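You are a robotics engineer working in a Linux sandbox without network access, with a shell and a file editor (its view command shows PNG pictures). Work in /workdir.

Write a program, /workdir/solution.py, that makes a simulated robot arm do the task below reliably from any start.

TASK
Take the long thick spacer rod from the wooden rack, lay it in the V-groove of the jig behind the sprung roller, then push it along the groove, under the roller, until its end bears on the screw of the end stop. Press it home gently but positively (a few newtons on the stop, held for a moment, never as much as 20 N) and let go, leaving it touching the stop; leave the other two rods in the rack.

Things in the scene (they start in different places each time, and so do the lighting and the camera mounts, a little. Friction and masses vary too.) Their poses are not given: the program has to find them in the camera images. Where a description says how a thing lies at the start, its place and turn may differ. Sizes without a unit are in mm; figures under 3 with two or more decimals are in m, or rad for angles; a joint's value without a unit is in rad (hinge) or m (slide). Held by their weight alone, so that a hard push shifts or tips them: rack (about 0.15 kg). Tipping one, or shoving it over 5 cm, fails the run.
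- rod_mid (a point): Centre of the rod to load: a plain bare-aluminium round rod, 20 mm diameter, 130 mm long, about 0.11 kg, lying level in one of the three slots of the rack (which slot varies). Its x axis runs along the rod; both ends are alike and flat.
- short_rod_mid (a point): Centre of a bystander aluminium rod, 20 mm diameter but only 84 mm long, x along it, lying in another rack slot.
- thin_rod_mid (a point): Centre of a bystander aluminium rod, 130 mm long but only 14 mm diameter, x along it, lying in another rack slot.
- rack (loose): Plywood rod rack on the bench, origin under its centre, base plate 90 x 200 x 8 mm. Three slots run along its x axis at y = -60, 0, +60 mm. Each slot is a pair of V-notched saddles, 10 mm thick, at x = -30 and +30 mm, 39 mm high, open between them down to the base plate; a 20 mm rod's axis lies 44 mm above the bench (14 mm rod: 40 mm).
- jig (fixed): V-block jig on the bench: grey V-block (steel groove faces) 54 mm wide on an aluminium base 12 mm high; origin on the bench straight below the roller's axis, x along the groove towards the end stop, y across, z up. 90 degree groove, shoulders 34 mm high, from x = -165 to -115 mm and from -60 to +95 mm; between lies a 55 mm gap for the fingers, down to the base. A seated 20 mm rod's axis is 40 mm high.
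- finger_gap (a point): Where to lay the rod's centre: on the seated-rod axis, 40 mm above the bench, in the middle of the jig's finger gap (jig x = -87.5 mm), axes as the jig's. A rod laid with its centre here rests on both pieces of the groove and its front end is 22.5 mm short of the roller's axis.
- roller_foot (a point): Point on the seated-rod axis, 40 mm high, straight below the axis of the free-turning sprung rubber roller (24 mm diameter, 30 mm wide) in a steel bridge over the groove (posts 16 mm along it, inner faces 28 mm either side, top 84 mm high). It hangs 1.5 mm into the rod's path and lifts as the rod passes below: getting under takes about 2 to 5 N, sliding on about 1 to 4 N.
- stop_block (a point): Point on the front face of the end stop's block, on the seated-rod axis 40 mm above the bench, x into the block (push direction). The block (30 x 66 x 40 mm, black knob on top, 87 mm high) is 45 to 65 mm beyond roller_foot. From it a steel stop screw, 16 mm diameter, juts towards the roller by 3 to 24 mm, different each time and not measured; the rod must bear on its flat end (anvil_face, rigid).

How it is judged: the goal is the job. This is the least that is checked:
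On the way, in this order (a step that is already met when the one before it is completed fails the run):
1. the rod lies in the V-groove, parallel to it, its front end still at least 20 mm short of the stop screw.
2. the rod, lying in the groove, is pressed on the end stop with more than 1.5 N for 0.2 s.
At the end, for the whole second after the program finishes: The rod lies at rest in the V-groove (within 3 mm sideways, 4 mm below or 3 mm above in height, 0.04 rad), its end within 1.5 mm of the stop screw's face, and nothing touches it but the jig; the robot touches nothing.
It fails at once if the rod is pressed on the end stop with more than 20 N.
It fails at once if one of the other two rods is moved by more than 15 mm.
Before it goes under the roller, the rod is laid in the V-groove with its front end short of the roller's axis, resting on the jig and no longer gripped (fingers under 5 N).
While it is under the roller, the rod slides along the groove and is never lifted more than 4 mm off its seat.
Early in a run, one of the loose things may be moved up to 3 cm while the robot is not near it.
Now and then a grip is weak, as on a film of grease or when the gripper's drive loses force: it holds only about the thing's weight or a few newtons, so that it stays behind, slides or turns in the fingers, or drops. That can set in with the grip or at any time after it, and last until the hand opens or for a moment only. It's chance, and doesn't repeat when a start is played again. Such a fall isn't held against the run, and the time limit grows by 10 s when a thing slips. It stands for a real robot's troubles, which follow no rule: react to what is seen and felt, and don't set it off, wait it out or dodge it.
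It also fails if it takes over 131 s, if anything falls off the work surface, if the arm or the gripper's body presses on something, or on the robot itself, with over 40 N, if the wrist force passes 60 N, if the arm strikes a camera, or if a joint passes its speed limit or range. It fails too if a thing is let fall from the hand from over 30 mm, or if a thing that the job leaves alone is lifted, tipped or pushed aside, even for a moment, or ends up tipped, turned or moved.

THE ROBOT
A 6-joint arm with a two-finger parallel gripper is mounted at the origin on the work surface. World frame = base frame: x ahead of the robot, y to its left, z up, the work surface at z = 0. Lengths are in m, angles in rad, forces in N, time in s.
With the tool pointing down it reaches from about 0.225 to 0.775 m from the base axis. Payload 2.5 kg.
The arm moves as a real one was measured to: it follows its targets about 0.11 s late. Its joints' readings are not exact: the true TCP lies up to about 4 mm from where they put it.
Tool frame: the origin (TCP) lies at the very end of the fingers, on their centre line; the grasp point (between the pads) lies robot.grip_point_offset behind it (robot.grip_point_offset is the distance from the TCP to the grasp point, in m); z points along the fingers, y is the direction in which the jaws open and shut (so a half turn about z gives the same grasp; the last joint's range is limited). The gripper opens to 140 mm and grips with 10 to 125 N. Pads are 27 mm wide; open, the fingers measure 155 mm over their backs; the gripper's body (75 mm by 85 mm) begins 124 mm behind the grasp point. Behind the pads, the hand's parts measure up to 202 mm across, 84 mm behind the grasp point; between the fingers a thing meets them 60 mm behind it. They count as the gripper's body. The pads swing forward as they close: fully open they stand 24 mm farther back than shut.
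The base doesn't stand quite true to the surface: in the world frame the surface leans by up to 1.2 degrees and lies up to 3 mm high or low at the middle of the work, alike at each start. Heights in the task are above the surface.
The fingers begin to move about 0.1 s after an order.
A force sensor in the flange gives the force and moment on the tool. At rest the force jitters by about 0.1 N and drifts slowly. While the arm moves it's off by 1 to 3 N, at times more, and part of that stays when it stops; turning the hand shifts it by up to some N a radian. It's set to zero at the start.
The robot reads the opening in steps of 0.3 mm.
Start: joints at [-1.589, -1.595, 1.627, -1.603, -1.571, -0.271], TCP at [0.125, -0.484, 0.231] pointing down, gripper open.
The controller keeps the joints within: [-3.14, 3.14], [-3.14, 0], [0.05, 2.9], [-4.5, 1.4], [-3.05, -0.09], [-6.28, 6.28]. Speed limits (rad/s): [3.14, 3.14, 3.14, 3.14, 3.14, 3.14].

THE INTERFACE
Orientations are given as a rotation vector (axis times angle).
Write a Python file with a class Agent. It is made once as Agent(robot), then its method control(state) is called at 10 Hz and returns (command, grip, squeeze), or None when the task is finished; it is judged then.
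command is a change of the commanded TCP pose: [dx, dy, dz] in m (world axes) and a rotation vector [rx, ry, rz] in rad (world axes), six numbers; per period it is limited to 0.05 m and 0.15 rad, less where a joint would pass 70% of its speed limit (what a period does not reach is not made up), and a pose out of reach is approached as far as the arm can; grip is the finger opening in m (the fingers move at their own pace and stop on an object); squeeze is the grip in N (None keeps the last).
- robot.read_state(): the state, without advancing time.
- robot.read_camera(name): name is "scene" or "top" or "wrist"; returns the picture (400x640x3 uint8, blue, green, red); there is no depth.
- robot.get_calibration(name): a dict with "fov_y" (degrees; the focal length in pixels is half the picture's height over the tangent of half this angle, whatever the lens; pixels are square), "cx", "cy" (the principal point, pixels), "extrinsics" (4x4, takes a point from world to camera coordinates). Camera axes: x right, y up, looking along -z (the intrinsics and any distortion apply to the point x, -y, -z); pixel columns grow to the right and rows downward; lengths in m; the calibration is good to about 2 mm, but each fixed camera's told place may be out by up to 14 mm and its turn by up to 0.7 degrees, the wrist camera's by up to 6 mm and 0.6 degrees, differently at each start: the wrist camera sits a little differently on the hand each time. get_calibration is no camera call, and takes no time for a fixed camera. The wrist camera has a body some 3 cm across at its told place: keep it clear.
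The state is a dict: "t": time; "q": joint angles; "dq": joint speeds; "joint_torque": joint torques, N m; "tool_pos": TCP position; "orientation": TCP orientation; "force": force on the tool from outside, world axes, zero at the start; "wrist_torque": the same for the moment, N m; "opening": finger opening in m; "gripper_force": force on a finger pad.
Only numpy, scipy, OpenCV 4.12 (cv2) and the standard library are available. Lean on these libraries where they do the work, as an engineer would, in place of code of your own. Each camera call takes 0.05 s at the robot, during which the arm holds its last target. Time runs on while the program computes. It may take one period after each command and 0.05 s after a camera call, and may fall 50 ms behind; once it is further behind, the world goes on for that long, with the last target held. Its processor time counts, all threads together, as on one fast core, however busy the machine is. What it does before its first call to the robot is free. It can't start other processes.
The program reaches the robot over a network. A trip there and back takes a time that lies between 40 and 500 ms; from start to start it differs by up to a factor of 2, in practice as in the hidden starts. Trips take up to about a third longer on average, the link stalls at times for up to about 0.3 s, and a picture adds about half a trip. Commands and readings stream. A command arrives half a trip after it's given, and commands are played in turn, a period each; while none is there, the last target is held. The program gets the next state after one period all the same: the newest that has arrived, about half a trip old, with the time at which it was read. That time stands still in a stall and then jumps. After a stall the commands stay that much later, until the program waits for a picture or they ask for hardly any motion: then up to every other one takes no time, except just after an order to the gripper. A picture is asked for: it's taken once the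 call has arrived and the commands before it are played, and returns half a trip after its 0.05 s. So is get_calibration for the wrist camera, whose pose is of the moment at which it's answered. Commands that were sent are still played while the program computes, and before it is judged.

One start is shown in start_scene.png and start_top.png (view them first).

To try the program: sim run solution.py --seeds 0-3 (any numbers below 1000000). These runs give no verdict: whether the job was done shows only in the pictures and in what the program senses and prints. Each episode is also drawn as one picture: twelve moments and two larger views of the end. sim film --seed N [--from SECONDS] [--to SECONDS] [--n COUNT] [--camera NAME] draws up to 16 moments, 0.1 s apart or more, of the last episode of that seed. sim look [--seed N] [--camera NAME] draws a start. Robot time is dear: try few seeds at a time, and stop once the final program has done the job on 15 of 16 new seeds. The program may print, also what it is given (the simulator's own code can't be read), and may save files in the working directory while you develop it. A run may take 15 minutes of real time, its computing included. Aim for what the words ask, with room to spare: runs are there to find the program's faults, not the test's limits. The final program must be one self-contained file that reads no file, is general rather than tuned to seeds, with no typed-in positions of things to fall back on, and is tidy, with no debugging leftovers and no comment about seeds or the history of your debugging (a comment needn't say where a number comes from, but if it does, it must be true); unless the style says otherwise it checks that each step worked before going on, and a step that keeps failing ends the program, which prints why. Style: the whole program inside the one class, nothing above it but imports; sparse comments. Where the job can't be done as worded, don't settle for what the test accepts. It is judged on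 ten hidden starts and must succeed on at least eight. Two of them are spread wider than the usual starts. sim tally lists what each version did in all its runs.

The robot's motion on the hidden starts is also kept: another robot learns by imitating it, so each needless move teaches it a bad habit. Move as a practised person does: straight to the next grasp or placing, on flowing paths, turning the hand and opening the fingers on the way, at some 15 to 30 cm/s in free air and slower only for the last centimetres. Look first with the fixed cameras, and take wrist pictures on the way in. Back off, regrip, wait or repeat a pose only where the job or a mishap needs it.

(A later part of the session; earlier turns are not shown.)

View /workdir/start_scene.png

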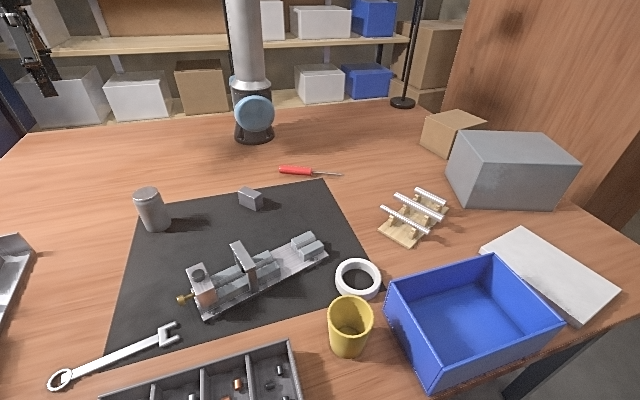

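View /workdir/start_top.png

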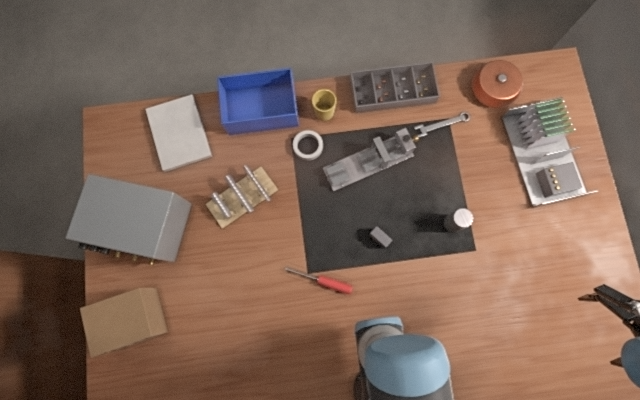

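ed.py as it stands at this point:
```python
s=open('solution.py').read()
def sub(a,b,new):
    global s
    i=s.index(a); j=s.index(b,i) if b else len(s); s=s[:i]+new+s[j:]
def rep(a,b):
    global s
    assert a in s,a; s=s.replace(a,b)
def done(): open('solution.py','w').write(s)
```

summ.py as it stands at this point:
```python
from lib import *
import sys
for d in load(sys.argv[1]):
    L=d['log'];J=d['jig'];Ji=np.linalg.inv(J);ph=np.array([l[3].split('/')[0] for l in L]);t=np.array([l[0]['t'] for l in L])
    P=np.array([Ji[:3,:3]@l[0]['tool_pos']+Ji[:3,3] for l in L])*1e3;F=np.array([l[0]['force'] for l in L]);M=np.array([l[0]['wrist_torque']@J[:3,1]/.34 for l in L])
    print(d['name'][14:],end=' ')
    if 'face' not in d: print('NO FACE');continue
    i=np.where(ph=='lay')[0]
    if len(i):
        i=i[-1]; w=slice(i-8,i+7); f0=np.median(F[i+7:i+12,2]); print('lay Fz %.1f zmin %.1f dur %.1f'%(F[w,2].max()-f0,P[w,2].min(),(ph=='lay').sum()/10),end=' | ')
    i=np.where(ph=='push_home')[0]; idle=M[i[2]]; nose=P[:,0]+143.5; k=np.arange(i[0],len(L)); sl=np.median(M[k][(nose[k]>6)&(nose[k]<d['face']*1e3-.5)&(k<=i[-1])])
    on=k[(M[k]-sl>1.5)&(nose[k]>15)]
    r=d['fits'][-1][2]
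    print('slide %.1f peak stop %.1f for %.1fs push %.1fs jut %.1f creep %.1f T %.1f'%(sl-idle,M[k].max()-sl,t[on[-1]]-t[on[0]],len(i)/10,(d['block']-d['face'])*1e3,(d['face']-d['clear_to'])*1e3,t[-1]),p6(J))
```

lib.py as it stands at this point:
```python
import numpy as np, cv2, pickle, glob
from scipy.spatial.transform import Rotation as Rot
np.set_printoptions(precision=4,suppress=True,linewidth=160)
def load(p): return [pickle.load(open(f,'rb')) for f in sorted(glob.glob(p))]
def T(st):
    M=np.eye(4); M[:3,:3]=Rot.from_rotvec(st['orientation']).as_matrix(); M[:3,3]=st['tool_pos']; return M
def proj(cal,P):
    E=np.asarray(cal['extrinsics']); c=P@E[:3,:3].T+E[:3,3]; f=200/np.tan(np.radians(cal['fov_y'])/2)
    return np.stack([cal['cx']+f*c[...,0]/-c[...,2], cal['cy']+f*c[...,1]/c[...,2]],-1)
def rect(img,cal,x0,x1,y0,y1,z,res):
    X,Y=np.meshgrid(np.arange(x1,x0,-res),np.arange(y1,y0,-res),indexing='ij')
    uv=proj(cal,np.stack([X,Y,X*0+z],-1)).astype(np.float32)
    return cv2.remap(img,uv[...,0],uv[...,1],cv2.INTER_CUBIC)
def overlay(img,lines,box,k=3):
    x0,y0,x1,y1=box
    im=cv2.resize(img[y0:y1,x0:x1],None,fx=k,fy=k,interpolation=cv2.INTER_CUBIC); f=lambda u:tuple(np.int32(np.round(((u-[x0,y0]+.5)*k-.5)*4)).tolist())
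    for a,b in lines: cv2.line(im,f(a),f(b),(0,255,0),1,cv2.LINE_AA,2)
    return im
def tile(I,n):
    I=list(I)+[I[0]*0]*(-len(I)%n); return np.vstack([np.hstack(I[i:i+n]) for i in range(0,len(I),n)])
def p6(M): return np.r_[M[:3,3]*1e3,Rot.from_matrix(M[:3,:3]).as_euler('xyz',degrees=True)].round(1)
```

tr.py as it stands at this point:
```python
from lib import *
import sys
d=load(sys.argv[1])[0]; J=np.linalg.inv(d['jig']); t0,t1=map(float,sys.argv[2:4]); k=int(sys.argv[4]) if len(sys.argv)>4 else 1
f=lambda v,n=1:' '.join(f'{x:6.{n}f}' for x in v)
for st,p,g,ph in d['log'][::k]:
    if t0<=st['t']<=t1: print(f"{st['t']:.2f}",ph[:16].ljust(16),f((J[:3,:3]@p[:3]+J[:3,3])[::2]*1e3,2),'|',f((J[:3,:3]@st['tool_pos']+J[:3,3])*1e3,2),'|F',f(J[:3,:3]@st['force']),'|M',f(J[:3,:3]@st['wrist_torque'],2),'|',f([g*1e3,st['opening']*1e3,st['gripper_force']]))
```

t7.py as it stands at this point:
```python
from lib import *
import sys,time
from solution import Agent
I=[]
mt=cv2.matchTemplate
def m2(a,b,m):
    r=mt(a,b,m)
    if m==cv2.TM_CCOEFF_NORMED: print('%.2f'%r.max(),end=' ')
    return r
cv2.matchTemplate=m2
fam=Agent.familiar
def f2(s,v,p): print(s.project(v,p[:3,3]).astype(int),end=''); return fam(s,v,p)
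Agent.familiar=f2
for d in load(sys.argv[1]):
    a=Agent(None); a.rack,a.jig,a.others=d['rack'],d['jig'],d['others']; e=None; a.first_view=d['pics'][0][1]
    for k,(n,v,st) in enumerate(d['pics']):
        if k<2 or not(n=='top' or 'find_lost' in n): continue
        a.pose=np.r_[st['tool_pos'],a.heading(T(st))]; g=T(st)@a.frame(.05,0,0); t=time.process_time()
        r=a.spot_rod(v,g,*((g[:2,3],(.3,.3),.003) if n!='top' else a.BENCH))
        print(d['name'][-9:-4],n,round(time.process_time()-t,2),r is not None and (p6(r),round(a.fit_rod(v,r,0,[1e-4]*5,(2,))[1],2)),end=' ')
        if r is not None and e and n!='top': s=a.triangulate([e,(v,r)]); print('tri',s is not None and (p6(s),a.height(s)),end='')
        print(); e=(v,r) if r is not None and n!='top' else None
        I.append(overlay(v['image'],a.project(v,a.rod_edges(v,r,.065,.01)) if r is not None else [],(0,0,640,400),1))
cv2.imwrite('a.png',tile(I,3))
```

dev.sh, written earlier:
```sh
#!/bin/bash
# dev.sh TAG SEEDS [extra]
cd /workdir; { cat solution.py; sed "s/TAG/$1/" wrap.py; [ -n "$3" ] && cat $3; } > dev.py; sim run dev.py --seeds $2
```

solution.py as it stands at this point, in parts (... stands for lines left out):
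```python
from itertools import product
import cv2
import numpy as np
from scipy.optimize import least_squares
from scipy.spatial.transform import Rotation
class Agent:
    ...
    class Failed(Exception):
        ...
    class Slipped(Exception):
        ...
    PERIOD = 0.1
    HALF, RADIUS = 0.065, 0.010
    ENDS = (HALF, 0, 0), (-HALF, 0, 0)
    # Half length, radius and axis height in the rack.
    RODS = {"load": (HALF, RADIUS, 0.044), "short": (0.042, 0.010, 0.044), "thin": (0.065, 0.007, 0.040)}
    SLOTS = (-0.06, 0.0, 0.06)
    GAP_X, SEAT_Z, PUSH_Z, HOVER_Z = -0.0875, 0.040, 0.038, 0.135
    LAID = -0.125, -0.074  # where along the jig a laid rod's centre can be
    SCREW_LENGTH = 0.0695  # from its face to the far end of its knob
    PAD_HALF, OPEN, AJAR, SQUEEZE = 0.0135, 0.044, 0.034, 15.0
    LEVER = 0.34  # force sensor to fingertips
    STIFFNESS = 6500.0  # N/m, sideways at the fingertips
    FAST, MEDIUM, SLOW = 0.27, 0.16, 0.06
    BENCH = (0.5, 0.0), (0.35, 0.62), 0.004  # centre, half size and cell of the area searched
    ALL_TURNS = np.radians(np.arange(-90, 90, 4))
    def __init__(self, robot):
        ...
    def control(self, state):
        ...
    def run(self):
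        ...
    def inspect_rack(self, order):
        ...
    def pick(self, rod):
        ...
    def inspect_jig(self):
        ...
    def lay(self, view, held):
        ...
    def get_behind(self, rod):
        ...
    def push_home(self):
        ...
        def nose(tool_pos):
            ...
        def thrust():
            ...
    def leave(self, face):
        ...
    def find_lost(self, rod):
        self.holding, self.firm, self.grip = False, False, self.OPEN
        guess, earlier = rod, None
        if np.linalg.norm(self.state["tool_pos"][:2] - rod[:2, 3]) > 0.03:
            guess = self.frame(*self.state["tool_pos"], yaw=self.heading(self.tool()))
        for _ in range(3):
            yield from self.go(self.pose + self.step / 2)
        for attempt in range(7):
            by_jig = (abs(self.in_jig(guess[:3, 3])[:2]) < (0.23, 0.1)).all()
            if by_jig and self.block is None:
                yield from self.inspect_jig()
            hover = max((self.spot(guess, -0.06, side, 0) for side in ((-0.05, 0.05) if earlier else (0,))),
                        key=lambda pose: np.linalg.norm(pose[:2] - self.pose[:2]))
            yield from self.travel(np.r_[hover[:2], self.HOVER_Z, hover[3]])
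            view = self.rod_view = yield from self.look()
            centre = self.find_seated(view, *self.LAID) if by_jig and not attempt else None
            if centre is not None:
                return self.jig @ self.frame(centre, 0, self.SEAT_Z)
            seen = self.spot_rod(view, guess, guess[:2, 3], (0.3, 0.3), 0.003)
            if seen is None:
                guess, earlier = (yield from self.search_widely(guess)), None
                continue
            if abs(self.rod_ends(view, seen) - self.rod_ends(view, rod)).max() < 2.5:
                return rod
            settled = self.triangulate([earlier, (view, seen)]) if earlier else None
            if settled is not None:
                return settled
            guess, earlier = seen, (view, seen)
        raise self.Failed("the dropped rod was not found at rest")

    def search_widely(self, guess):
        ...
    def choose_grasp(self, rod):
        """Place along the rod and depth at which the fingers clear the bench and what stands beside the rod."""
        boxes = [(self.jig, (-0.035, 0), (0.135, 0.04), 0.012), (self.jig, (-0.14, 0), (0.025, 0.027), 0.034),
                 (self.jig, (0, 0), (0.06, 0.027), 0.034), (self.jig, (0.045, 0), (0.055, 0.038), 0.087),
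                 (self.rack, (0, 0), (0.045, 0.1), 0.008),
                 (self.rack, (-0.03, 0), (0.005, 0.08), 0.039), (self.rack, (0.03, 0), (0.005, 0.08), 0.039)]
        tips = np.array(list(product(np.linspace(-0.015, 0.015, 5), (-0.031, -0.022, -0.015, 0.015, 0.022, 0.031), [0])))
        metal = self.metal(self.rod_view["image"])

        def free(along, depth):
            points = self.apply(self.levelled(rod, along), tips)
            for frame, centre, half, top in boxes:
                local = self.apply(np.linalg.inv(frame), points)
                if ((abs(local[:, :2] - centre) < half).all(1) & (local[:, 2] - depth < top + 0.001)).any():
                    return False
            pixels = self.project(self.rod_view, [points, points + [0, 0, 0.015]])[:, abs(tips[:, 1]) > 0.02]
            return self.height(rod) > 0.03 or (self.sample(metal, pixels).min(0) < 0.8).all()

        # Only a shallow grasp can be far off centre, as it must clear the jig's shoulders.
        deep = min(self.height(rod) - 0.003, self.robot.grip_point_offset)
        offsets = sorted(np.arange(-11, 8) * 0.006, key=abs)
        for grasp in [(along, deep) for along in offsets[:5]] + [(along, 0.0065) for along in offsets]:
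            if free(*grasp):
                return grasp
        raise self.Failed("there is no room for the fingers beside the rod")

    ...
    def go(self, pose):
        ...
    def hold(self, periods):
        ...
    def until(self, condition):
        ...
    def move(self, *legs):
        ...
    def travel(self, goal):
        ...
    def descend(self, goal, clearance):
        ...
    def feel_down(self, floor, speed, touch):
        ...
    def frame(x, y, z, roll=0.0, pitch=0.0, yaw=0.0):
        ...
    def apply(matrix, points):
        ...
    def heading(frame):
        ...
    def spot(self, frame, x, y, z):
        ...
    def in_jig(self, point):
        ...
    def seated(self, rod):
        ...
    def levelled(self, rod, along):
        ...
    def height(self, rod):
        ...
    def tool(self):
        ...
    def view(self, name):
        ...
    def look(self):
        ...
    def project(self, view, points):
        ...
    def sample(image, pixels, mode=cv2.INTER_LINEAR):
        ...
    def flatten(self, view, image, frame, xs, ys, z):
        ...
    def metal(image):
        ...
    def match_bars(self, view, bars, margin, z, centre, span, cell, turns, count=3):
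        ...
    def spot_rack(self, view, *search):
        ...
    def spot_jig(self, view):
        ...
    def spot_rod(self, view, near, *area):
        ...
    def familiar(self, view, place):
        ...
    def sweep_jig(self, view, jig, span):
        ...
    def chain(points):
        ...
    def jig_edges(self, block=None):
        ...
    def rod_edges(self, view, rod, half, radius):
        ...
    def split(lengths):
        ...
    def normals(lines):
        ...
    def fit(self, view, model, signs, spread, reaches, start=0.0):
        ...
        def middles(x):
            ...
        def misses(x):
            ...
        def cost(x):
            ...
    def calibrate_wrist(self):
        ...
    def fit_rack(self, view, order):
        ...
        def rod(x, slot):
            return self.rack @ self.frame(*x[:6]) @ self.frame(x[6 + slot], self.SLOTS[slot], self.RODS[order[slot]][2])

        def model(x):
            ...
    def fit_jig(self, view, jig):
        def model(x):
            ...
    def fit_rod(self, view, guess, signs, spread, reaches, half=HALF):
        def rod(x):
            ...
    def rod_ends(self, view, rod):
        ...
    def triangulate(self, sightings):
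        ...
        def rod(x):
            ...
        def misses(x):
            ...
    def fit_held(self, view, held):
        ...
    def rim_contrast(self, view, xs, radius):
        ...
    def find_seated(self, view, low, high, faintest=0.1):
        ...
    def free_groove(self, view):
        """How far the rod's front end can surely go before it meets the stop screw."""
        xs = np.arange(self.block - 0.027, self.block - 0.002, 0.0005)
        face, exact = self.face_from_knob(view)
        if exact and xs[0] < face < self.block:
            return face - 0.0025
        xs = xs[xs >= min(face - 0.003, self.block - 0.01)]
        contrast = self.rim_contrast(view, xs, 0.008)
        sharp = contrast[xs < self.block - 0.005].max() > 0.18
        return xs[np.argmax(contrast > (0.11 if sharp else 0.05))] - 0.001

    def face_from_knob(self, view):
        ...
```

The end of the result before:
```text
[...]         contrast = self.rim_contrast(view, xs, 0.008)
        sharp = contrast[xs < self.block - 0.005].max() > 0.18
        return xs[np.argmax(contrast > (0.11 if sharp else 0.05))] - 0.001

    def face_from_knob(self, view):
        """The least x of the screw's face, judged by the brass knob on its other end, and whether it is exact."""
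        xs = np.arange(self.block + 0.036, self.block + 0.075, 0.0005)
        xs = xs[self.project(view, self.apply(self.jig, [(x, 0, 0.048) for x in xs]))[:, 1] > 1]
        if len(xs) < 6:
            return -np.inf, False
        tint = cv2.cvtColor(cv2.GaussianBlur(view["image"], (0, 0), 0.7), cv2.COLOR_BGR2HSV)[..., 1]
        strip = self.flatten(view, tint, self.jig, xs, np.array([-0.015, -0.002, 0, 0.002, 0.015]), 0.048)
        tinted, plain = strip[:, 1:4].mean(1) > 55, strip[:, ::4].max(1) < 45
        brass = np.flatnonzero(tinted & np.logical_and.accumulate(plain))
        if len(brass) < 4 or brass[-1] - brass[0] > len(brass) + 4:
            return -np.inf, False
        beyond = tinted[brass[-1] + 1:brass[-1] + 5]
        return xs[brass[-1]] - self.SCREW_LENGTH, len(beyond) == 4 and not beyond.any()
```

```bash
cd /workdir; python3 - <<'E'
from ed import *
rep("SCREW_LENGTH = 0.0695","SCREW_LENGTH = 0.070")
rep("return face - 0.0025","return face - 0.003")
rep('''        self.holding, self.firm, self.grip = False, False, self.OPEN
        guess, earlier = rod, None
        if np.linalg.norm(self.state["tool_pos"][:2] - rod[:2, 3]) > 0.03:
            guess = self.frame(*self.state["tool_pos"], yaw=self.heading(self.tool()))
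''','''        guess, earlier = rod, None
        if self.holding and np.linalg.norm(self.state["tool_pos"][:2] - rod[:2, 3]) > 0.03:
            guess = self.frame(*self.state["tool_pos"], yaw=self.heading(self.tool()))
        self.holding, self.firm, self.grip = False, False, self.OPEN
''')
rep('''        tips = np.array(list(product(np.linspace(-0.015, 0.015, 5), (-0.031, -0.022, -0.015, 0.015, 0.022, 0.031), [0])))
''','''        tips = np.array([(x, side * y, 0) for x in np.linspace(-0.015, 0.015, 5)
                         for y in (0.015, 0.022, 0.031) for side in (-1, 1)])
''')
rep('''            return self.rack @ self.frame(*x[:6]) @ self.frame(x[6 + slot], self.SLOTS[slot], self.RODS[order[slot]][2])
''','''            height = self.RODS[order[slot]][2]
            return self.rack @ self.frame(*x[:6]) @ self.frame(x[6 + slot], self.SLOTS[slot], height)
''')
done()
E
awk 'length>120' solution.py
cat > d3.py <<'E'

Logged = Agent
class Agent(Logged):
    n=0; first=True
    def spot_rack(s,*a):
        r,o=super().spot_rack(*a)
        if s.first: s.first=False; r=s.frame(.026,.015,0)@r
        return r,o
    def control(s, st):
        c=super().control(st)
        if c is not None and s.holding:
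            s.n+=1
            if 3<=s.n<6: return c[0],.03,c[2]
        return c
E
./dev.sh d6 18-19 d3.py | cut -c1-150 | grep -v -e drawn; python3 summ.py 'data/d6*'; python3 -c "
from lib import *
for d in load('data/d6*'): print([(p[0].split('/')[0],round(p[2]['t'],1)) for p in d['pics']])"
```

```text
seed 18: ran (58.99 s, 6.81 s of it while the program computed)
  peaks (forces smoothed over 0.04 s; joint_speed as a share of its limit): {'wrist_N': 7.9, 'joint_speed': 0.3}
  printed:
    /workdir/data/d6_804368724005.pkl
    Recovering: the rod slipped out of the fingers
    Recovering: the rod slipped out of the fingers
    Recovering: the rod slipped out of the fingers
    held shift 0.2 sag 2.3 False
    seated (-87.5, array([0.6 , 0.35], dtype=float32))
    block 65.3 clear 46.8 face 50.9
    seated (-14.6, array([0.16, 0.21], dtype=float32))
    Done: the rod rests against the stop.
    calibrate_wrist:1.00 fit_rack:0.59 fit_rack:0.74 fit_rod:0.45 fit_rod:0.46 fit_rod:0.32 fit_rod:0.31 fit_rod:0.29 fit_rod:0.56 fit_rod:0.33 fit_ro
seed 19: ran (41.42 s, 2.08 s of it while the program computed)
  peaks (forces smoothed over 0.04 s; joint_speed as a share of its limit): {'wrist_N': 7.91, 'joint_speed': 0.26}
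  printed:
    /workdir/data/d6_804381285684.pkl
    Recovering: the rod slipped out of the fingers
    held shift -0.3 sag 1.0 False
    seated (-87.0, array([0.52, 0.57], dtype=float32))
    block 52.1 clear 29.6 face 33.2
    seated (-31.3, array([0.32, 0.32], dtype=float32))
    Done: the rod rests against the stop.
    calibrate_wrist:1.00 fit_rack:0.48 fit_rack:0.67 fit_rack:0.79 fit_rack:0.79 fit_rack:0.74 fit_rack:0.88 fit_rod:0.53 fit_rod:0.74 fit_rod:0.44 fi
2 run
d6_804368724005.pkl lay Fz 1.5 zmin 22.1 dur 5.1 | slide 1.4 peak stop 6.3 for 1.0s push 6.1s jut 14.4 creep 4.1 T 57.0 [ 456.3  -24.4   -1.4   -0.9    0.6 -104.2]
d6_804381285684.pkl lay Fz 3.8 zmin 20.4 dur 6.0 | slide 1.7 peak stop 5.6 for 1.1s push 5.9s jut 18.9 creep 3.6 T 39.3 [ 538.8 -177.1   -2.8   -1.     0.1 -105. ]
[('top', 0.0), ('wrist', 0.0), ('inspect_rack', 6.0), ('find_lost', 10.6), ('find_lost', 12.5), ('find_lost', 14.7), ('find_lost', 16.7), ('find_lost', 22.4), ('find_lost', 24.2), ('find_lost', 26.2), ('find_lost', 28.4), ('find_lost', 34.2), ('find_lost', 36.1), ('inspect_jig', 42.4), ('get_behind', 49.6), ('leave', 57.6)]
[('top', 0.0), ('wrist', 0.0), ('inspect_rack', 6.7), ('inspect_rack', 8.7), ('inspect_rack', 10.6), ('find_lost', 15.3), ('find_lost', 17.1), ('inspect_jig', 23.8), ('get_behind', 32.1), ('leave', 40.0)]
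```

```bash
cd /workdir; python3 tr.py data/d6_804368724005.pkl 18.8 20.7; python3 tr.py data/d6_804368724005.pkl 30.4 32.4;  python3 t7.py 'data/d6*' | sed 's/.*find_lost[a-z/]*//;s/np.float64//g;s/array//g'; python3 -c "
from lib import *
I=[]
for d in load('data/d6*'):
    for k,(n,v,st) in enumerate(d['pics']):
        F=[f for f in d['fits'] if f[0]==k]
        if 'rack' in n: I.append(overlay(v['image'],F[-1][1],(190,60,510,300),1.25))
        if 'lost' in n: I.append(overlay(v['image'],max(F,key=lambda f:f[2][1])[1],(190,60,510,300),1.25))
cv2.imwrite('a.png',tile(I,4))"
```

View /workdir/a.png

```text
18.80 pick/descend/mov -369.41  26.23 | -369.74 -62.39  80.31 |F    1.9    1.4   -0.2 |M  -0.01  -0.00   0.05 |   44.0   44.1    0.0
18.90 pick/descend/mov -369.38  22.90 | -369.86 -62.10  67.48 |F    2.4    2.2   -0.3 |M  -0.01  -0.02   0.05 |   44.0   44.1    0.0
19.00 pick/descend/mov -369.37  21.81 | -369.74 -61.91  54.72 |F    1.8    1.5    0.7 |M  -0.03  -0.01   0.05 |   44.0   44.1    0.0
19.07 pick/descend/mov -369.37  21.71 | -369.63 -61.82  46.66 |F    2.9    2.2   -0.2 |M  -0.02  -0.03   0.06 |   44.0   44.1    0.0
19.16 pick/until/hold/ -369.37  21.71 | -369.50 -61.71  37.06 |F    2.5    2.5   -0.1 |M  -0.00  -0.02   0.06 |   18.6   44.1    0.0
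19.30 pick/until/hold/ -369.37  21.71 | -369.33 -61.63  26.93 |F    3.0    2.3   -0.6 |M  -0.03  -0.03   0.07 |   18.6   44.1    0.0
19.39 pick/until/hold/ -369.37  21.71 | -369.31 -61.56  23.59 |F    3.3    2.2    0.4 |M  -0.02  -0.02   0.07 |   18.6   44.1    0.0
19.49 pick/until/hold/ -369.37  21.71 | -369.32 -61.52  22.08 |F    3.1    2.1    0.0 |M  -0.01  -0.02   0.09 |   18.6   44.1    0.0
19.59 pick/until/hold/ -369.37  21.71 | -369.35 -61.47  21.75 |F    2.9    2.0   -0.1 |M  -0.01  -0.02   0.08 |   18.6   44.1    0.0
19.68 pick/until/hold/ -369.37  21.71 | -369.36 -61.45  21.71 |F    3.2    1.8    0.2 |M  -0.01  -0.02   0.08 |   18.6   25.8    0.0
19.80 inspect_jig/trav -369.37  21.78 | -369.37 -61.44  21.75 |F    3.6    1.1    1.0 |M  -0.13  -0.13   0.06 |   18.6   19.0   14.3
19.88 inspect_jig/trav -369.38  22.77 | -369.37 -61.45  21.76 |F    3.6    1.5    1.1 |M  -0.12  -0.13   0.06 |   18.6   19.0   14.3
19.99 inspect_jig/trav -369.42  26.95 | -369.37 -61.44  21.75 |F    3.2    2.1   -0.2 |M   0.03  -0.01   0.07 |   18.6   19.7    6.3
20.07 inspect_jig/trav -369.53  37.23 | -369.37 -61.44  21.71 |F    3.2    2.0    0.0 |M  -0.01  -0.02   0.08 |   18.6   19.7    3.1
20.17 inspect_jig/trav -369.69  53.57 | -369.37 -61.44  21.72 |F    3.4    2.1    0.2 |M   0.00  -0.03   0.08 |   18.6   19.7    3.0
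20.27 inspect_jig/trav -369.28  72.38 | -369.35 -61.47  21.81 |F    2.9    1.9   -0.4 |M   0.00   0.00   0.06 |   18.6   19.7    3.0
20.40 inspect_jig/trav -365.28  87.92 | -369.31 -61.58  23.33 |F    2.5    2.1   -0.6 |M  -0.03  -0.00   0.06 |   18.6   19.7    2.9
20.50 inspect_jig/trav -355.07  96.87 | -369.30 -61.75  28.01 |F    2.2    0.9   -1.1 |M  -0.04   0.04   0.06 |   18.6   19.7    2.7
20.61 inspect_jig/trav -339.98 100.67 | -369.43 -61.90  39.37 |F    2.2    1.5   -1.5 |M  -0.03   0.02   0.04 |   18.6   19.7    2.2
20.69 find_lost/go     -332.44 102.56 | -369.51 -61.89  52.41 |F    2.0    1.2   -0.9 |M   0.00  -0.03   0.07 |   44.0   18.6    0.0
30.52 pick/descend/mov -369.38  22.46 | -369.87 -62.10  67.46 |F    4.0    1.0   -0.2 |M   0.00  -0.03   0.06 |   44.0   44.1    0.0
30.58 pick/descend/mov -369.37  21.74 | -369.80 -61.96  58.89 |F    3.6    1.9    0.7 |M  -0.03  -0.01   0.09 |   44.0   44.1    0.0
30.73 pick/descend/mov -369.37  21.71 | -369.56 -61.79  42.02 |F    1.7    1.5   -0.1 |M  -0.03  -0.02   0.07 |   44.0   44.1    0.0
30.82 pick/until/hold/ -369.37  21.71 | -369.43 -61.69  32.78 |F    3.2    0.8    1.4 |M  -0.05  -0.02   0.08 |   18.6   44.1    0.0
30.92 pick/until/hold/ -369.37  21.71 | -369.34 -61.63  26.90 |F    4.0    2.3    0.5 |M  -0.03  -0.02   0.07 |   18.6   44.1    0.0
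31.00 pick/until/hold/ -369.37  21.71 | -369.33 -61.56  23.80 |F    2.8    1.5   -0.6 |M   0.02  -0.04   0.06 |   18.6   44.1    0.0
31.12 pick/until/hold/ -369.37  21.71 | -369.32 -61.52  22.02 |F    3.2    1.6    0.5 |M  -0.02  -0.02   0.07 |   18.6   44.1    0.0
31.22 pick/until/hold/ -369.37  21.71 | -369.35 -61.47  21.73 |F    3.6    1.8    0.5 |M  -0.02  -0.02   0.09 |   18.6   44.1    0.0
31.32 pick/until/hold/ -369.37  21.71 | -369.36 -61.45  21.70 |F    3.4    1.5    0.6 |M  -0.02  -0.02   0.09 |   18.6   27.8    0.0
31.38 inspect_jig/trav -369.37  21.78 | -369.37 -61.44  21.73 |F    4.4    1.3    1.8 |M  -0.21  -0.20   0.08 |   18.6   19.3   13.6
31.52 inspect_jig/trav -369.38  22.77 | -369.37 -61.44  21.75 |F    3.9    1.7    1.2 |M  -0.12  -0.13   0.08 |   18.6   19.0   14.3
31.63 inspect_jig/trav -369.42  26.95 | -369.37 -61.44  21.74 |F    3.6    1.7    0.2 |M  -0.00  -0.04   0.09 |   18.6   19.7    7.5
31.73 inspect_jig/trav -369.53  37.23 | -369.37 -61.44  21.71 |F    3.8    1.5    0.7 |M  -0.02  -0.04   0.07 |   18.6   19.7    4.2
31.82 inspect_jig/trav -369.69  53.57 | -369.36 -61.44  21.72 |F    3.3    1.6    0.4 |M  -0.01  -0.03   0.09 |   18.6   19.7    4.0
31.91 inspect_jig/trav -369.28  72.38 | -369.36 -61.46  21.79 |F    3.5    1.6    0.4 |M  -0.00   0.00   0.08 |   18.6   19.7    4.0
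31.93 inspect_jig/trav -365.28  87.92 | -369.34 -61.48  21.83 |F    3.5    1.5   -0.2 |M  -0.01  -0.01   0.08 |   18.6   19.7    4.0
32.12 inspect_jig/trav -355.07  96.87 | -369.30 -61.67  25.85 |F    1.9    1.8   -1.5 |M  -0.02   0.03   0.06 |   18.6   19.7    3.7
32.23 inspect_jig/trav -339.98 100.67 | -369.52 -61.59  33.95 |F    2.8    1.5    1.5 |M   0.05  -0.12   0.05 |   18.6   19.7    3.3
32.32 inspect_jig/trav -323.49 102.97 | -369.41 -61.96  40.57 |F    2.1    1.4   -1.4 |M  -0.07   0.04   0.07 |   18.6   19.7    2.9
 0.66 (([476. , 340.5,   3.6,   0. ,  -0.6,  12.3]), (0.51)) 
 0.7 (([487.7, 349.5,  31.5,  -0. ,  -0.4,  15.2]), (0.6)) tri False
 0.68 (([483.7, 344.1,  30.3,   0. ,  -1.2,  16.3]), (0.59)) tri False
 0.67 (([486.8, 348.3,  42.3,  -0. ,  -0.1,  15.1]), (0.78)) tri False
 0.62 (([495.2, 343.5, -12.2,  -0. ,   0.2,  15.7]), (0.67)) tri False
 0.66 (([487.5, 351.1,  30.6,  -0. ,   0.4,  12.5]), (0.62)) tri False
 0.62 (([491.4, 343.6,  18.7,  -0. ,  -0.2,  15.7]), (0.66)) tri False
 0.63 (([486.8, 348.1,  42.3,  -0. ,   0.5,  15.7]), (0.81)) tri False
 0.65 (([478.5, 339. ,  -8. ,   0. ,   0.4,  15.6]), (0.57)) tri False
 0.67 (([489.7, 354. ,   6.1,   0. ,   0.2,  13.1]), (0.55)) tri False
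 0.67 (([596.7, 334.4, -10.7,  -0. ,   0.3,  10.3]), (0.74)) 
 0.62 (([611.2, 342.9,  41.5,  -0. ,  -0.6,  10.5]), (0.87)) tri False
```

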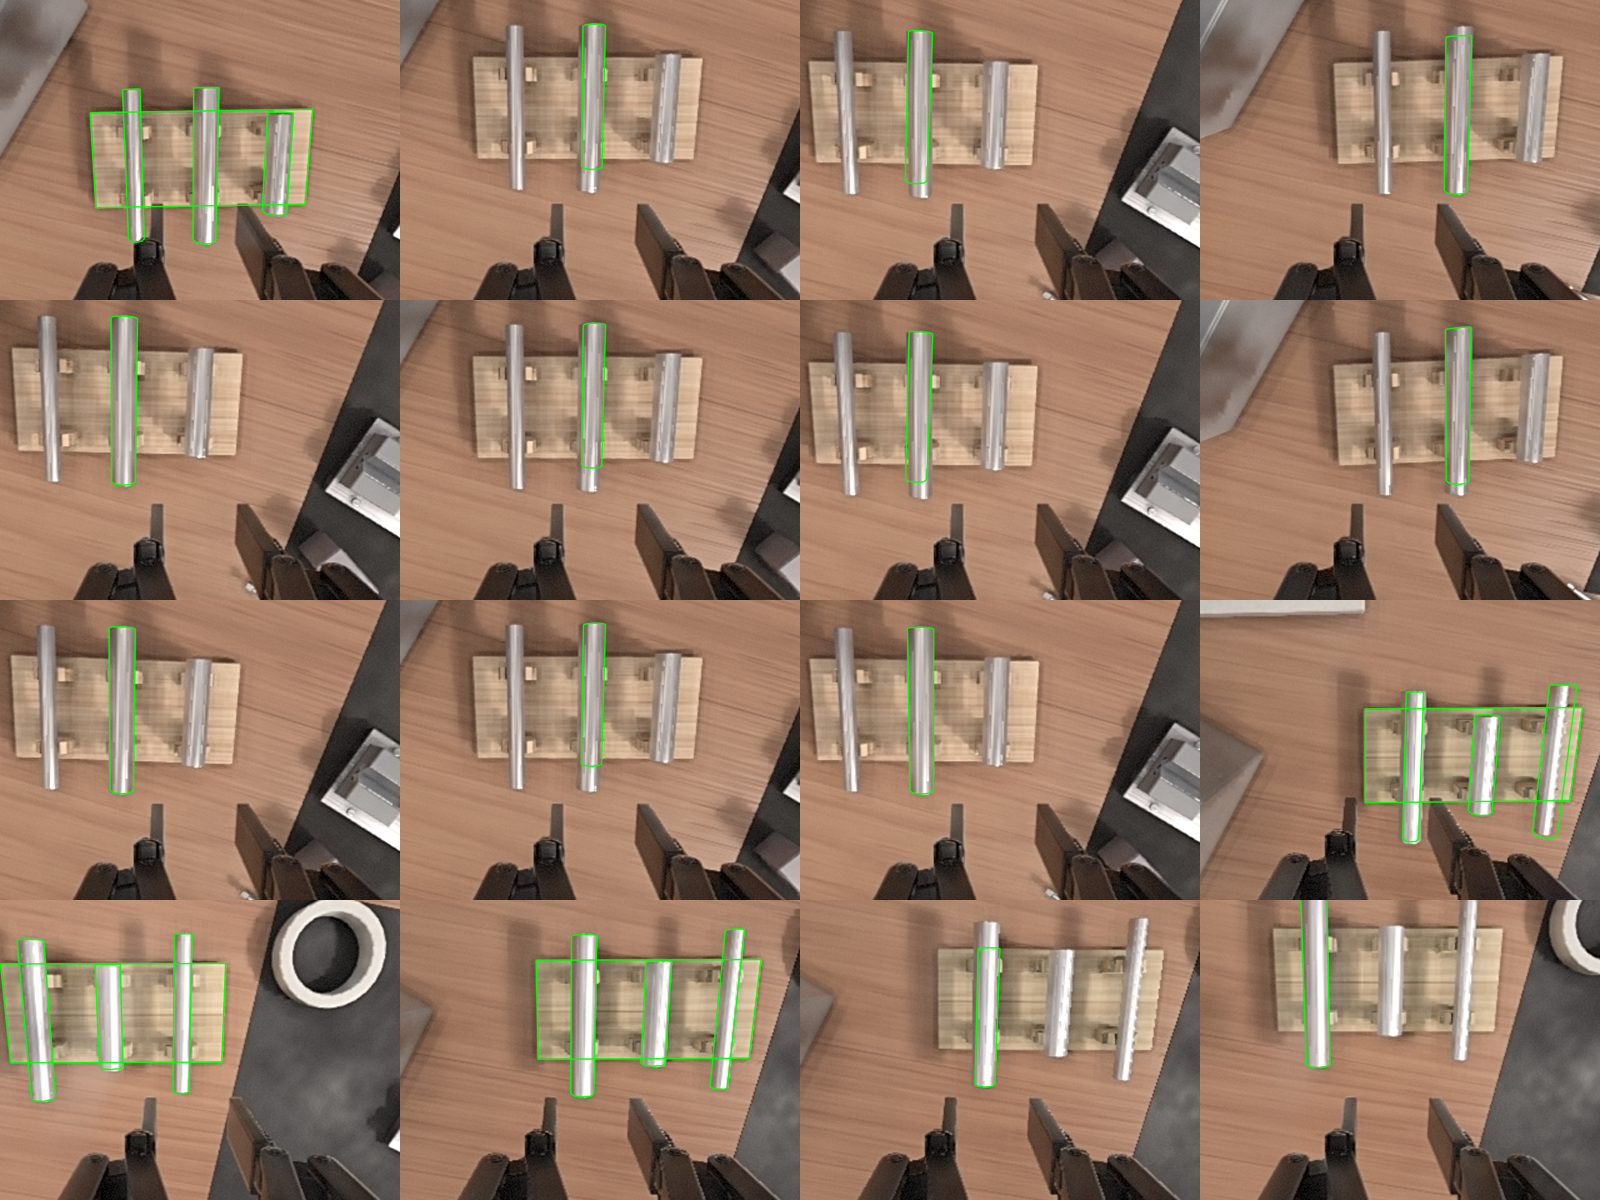

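```bash
cd /workdir; cat > t10.py <<'E'
from lib import *
from solution import Agent
from scipy.ndimage import gaussian_filter1d
a=Agent(None)
def meas(v,*s):
    rack,o=a.spot_rack(v,*s); m=a.metal(v['image']); f=v['image'].astype(np.float32)+4; g=f[...,0]/f[...,2]
    xs,ys=np.arange(-.08,.08,.001),np.arange(-.02,.0205,.001)
    P=np.array([a.flatten(v,m,rack,xs,ys+y,.043) for y in a.SLOTS]); S=P>np.percentile(P,(40,90)).mean()
    L=S[...,abs(ys)<.004].mean(2).sum(1); W=np.median(S[:,abs(xs)<.055].sum(2),1)
    out=[]
    for im in (m,g):
        pr=np.array([np.median(a.flatten(v,im,rack,xs[abs(xs)<.04],np.arange(-.02,.0201,.00025)+y,.043),0) for y in a.SLOTS])
        lo=np.minimum(pr[:,:1],pr[:,-1:]); base=np.linspace(pr[:,:12].mean(1),pr[:,-12:].mean(1),pr.shape[1]).T; pr=pr-base
        out.append((pr>pr.max(1,keepdims=True)/2).sum(1)/4)
    i=[o.index(k) for k in('load','thin','short')]
    return f'L {L[i].round()} W {W[i]} {out[0][i]} {out[1][i]}'
for d in load('data/r[234]*')+load('data/d[126]*'):
    print(meas(d['pics'][0][1],*a.BENCH,a.ALL_TURNS).ljust(85),end='')
    for n,v,st in d['pics']:
        if 'rack' in n: print('|',meas(v,st['tool_pos'][:2],(.17,.17),.002,a.heading(T(st))+np.radians(np.arange(-24,25,2))))
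for d in load('data/survey*'):
    for p in d['pics'][1:3]: st=p['state']; print(meas(dict(p['cal'],image=p['img']),st['tool_pos'][:2],(.17,.17),.002,a.heading(T(st))+np.radians(np.arange(-24,25,2))))
E
python3 t10.py
```

```text
L [130. 123.  84.] W [20. 15. 18.] [19.25 14.25 17.25] [13.75 11.   13.  ]           | L [132. 109.  87.] W [18. 11. 19.] [15.25  9.5  15.75] [14.5  10.75 13.75]
L [133. 129.  90.] W [25. 20. 24.] [20.5  17.25 20.  ] [17.25 13.   17.5 ]           | L [135. 132.  88.] W [19. 15. 18.] [17.25 13.25 15.5 ] [15.   10.25 15.75]
L [130. 128.  86.] W [22. 16. 19.] [19.75 15.25 18.75] [15.75 13.5  17.25]           | L [135. 129.  87.] W [20.5 15.  17. ] [19.25 14.25 17.  ] [13.25 10.5  15.5 ]
L [132. 125.  87.] W [20. 15. 18.] [18.  14.  17.5] [15.   13.5  16.25]              | L [136. 133.  88.] W [19. 13. 18.] [17.75 12.   17.25] [14.75 10.5  15.75]
L [132. 131.  87.] W [21. 17. 19.] [20.25 16.5  19.25] [16.75 13.75 17.5 ]           | L [134. 131.  88.] W [18. 13. 19.] [17.5  12.5  18.75] [15.5 12.5 18.5]
L [136. 138.  89.] W [23. 18. 24.] [23.25 18.   23.75] [17.25 13.   16.5 ]           | L [135. 130.  88.] W [17. 14. 25.] [17.25 14.   21.25] [16.5  12.25 18.  ]
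L [133. 128.  86.] W [23. 17. 22.] [23.5  17.75 21.  ] [17.5  14.25 17.5 ]           | L [135. 130.  88.] W [21. 13. 17.] [20.75 13.   17.25] [17.25 11.25 17.  ]
L [136. 133.  91.] W [24. 18. 21.] [22.25 17.25 20.5 ] [17.25 13.75 17.75]           | L [135. 131.  88.] W [21.5 16.  22. ] [18.5  13.75 20.5 ] [15.   11.75 18.5 ]
L [135. 133.  90.] W [21. 17. 24.] [20.   16.75 21.  ] [12.75 10.75 14.  ]           | L [134. 131.  87.] W [16. 15. 18.] [15.5  11.5  15.75] [10.    8.25 13.75]
L [135. 130.  91.] W [23. 20. 25.] [18.75 19.75 21.  ] [15.75 12.5  15.  ]           | L [135. 131.  88.] W [15.  14.  19.5] [13.75 12.75 19.75] [12.5   9.5  13.75]
L [130. 128.  88.] W [19. 15. 20.] [18.75 15.75 19.  ] [15.   14.25 17.5 ]           | L [135. 132.  89.] W [20. 13. 19.] [19.75 13.25 18.  ] [12.5   9.25 14.  ]
L [135. 132.  91.] W [24. 19. 22.] [22.5  18.25 21.25] [16.25 11.25 16.25]           | L [136. 131.  88.] W [22.  15.5 18. ] [20.25 13.75 17.  ] [16.25 10.5  13.25]
L [137. 131.  92.] W [21.5 17.  22.5] [20.75 18.   22.25] [15.   11.75 15.  ]        | L [136. 130.  92.] W [21.  12.  18.5] [20.   11.   18.75] [15.75  9.75 15.75]
L [132. 128.  86.] W [20.  15.  18.5] [17.5 13.  17. ] [15.25 11.75 16.  ]           | L [135. 132.  89.] W [19. 12. 18.] [16.75 10.75 15.75] [11.75  9.5  13.75]
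L [130. 125.  86.] W [24. 18. 22.] [22.25 16.5  21.75] [18.   13.5  16.75]           | L [135. 131.  88.] W [22. 12. 24.] [20.   11.75 21.  ] [14.25  9.5  14.  ]
L [133. 131.  89.] W [21. 17. 21.] [19.25 15.75 18.25] [15.5  11.5  13.75]           | L [135. 123.  92.] W [17.  12.  20.5] [15.75 10.5  17.  ] [13.75 10.   13.75]
L [130. 126.  87.] W [25. 17. 18.] [22.5  17.5  17.75] [16.25 13.   14.5 ]           | L [136. 129.  91.] W [20. 13. 19.] [18.25 12.25 19.25] [13.5  10.25 12.75]
L [130. 128.  86.] W [20. 15. 20.] [19.75 15.25 19.  ] [16.   13.   16.75]           | L [135. 126.  87.] W [21. 15. 19.] [20.75 13.5  17.75] [16.25 10.5  15.75]
L [129. 126.  84.] W [19. 14. 17.] [17.5 14.5 15. ] [17.   13.25 13.  ]              | L [135. 130.  88.] W [17. 11. 20.] [16.25 10.25 18.5 ] [15.5   9.25 14.5 ]
L [140. 132.  91.] W [25. 21. 25.] [24.75 22.5  25.  ] [16. 13. 17.]                 | L [136. 130.  89.] W [21. 14. 19.] [20.5 13.  18. ] [15.25 10.   15.5 ]
L [132. 124.  88.] W [24. 18. 23.] [22.5 17.5 22.5] [17.5  14.25 19.  ]              | L [136. 132.  89.] W [22. 15. 22.] [21.25 14.25 21.  ] [17.5  11.25 17.5 ]
L [130. 126.  88.] W [22. 17. 20.] [21.  17.  19.5] [16.   13.5  16.25]              | L [134. 123.  88.] W [21. 15. 19.] [18.5  11.75 16.  ] [13.5   9.25 15.75]
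L [134. 132.  89.] W [25.  21.  24.5] [24. 21. 22.] [18.   14.25 18.  ]              | L [135. 132.  88.] W [23. 17. 24.] [22.   14.5  22.25] [17.   11.75 17.5 ]
L [129. 120.  85.] W [20. 14. 17.] [18.5  14.   17.75] [14.5 11.5 14. ]              | L [135. 126.  87.] W [18. 14. 16.] [16.5  12.25 15.25] [13.25  9.75 13.75]
L [132. 127.  90.] W [23. 21. 26.] [21.5  22.25 24.75] [16.75 15.   17.  ]           | L [136. 132.  88.] W [20. 15. 18.] [18.   11.75 15.75] [13.5   9.75 15.75]
L [128. 124.  85.] W [20. 14. 18.] [18.5  14.   16.25] [16.25 13.75 15.  ]           | L [136. 123.  90.] W [17. 11. 19.] [16.   11.25 17.75] [14.75 10.25 15.5 ]
L [131. 126.  88.] W [24. 18. 24.] [21.5  18.   24.25] [18.5 13.5 18. ]              | L [130. 135.  90.] W [20. 18. 22.] [20.   17.5  21.75] [11.75 16.   17.75]
| L [135. 131.  88.] W [22. 16. 28.] [19.25 15.   22.75] [17.75 11.25 16.5 ]
| L [128. 135.  88.] W [18. 18. 22.] [14.75 17.25 21.25] [10.75 15.5  18.  ]
L [135.  88.  88.] W [20. 16. 14.] [17.75 15.25 12.75] [15.5  14.    9.75]
L [136.  84.  77.] W [18. 14. 17.] [17.25 12.25 15.25] [13.75  8.75 15.  ]
L [ 88. 132.  82.] W [19. 14. 22.] [17.75 13.   21.  ] [16.   10.75 14.5 ]
L [ 82. 132.  82.] W [22. 13. 19.] [20.25 11.75 17.75] [14.5   9.5  17.25]
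L [ 89. 136.  85.] W [19.  19.  11.5] [16.5  16.75  8.25] [13.   14.25 11.  ]
L [ 90. 137.  76.] W [20. 18.  9.] [17.25 18.    7.5 ] [14.   13.75 11.  ]
```

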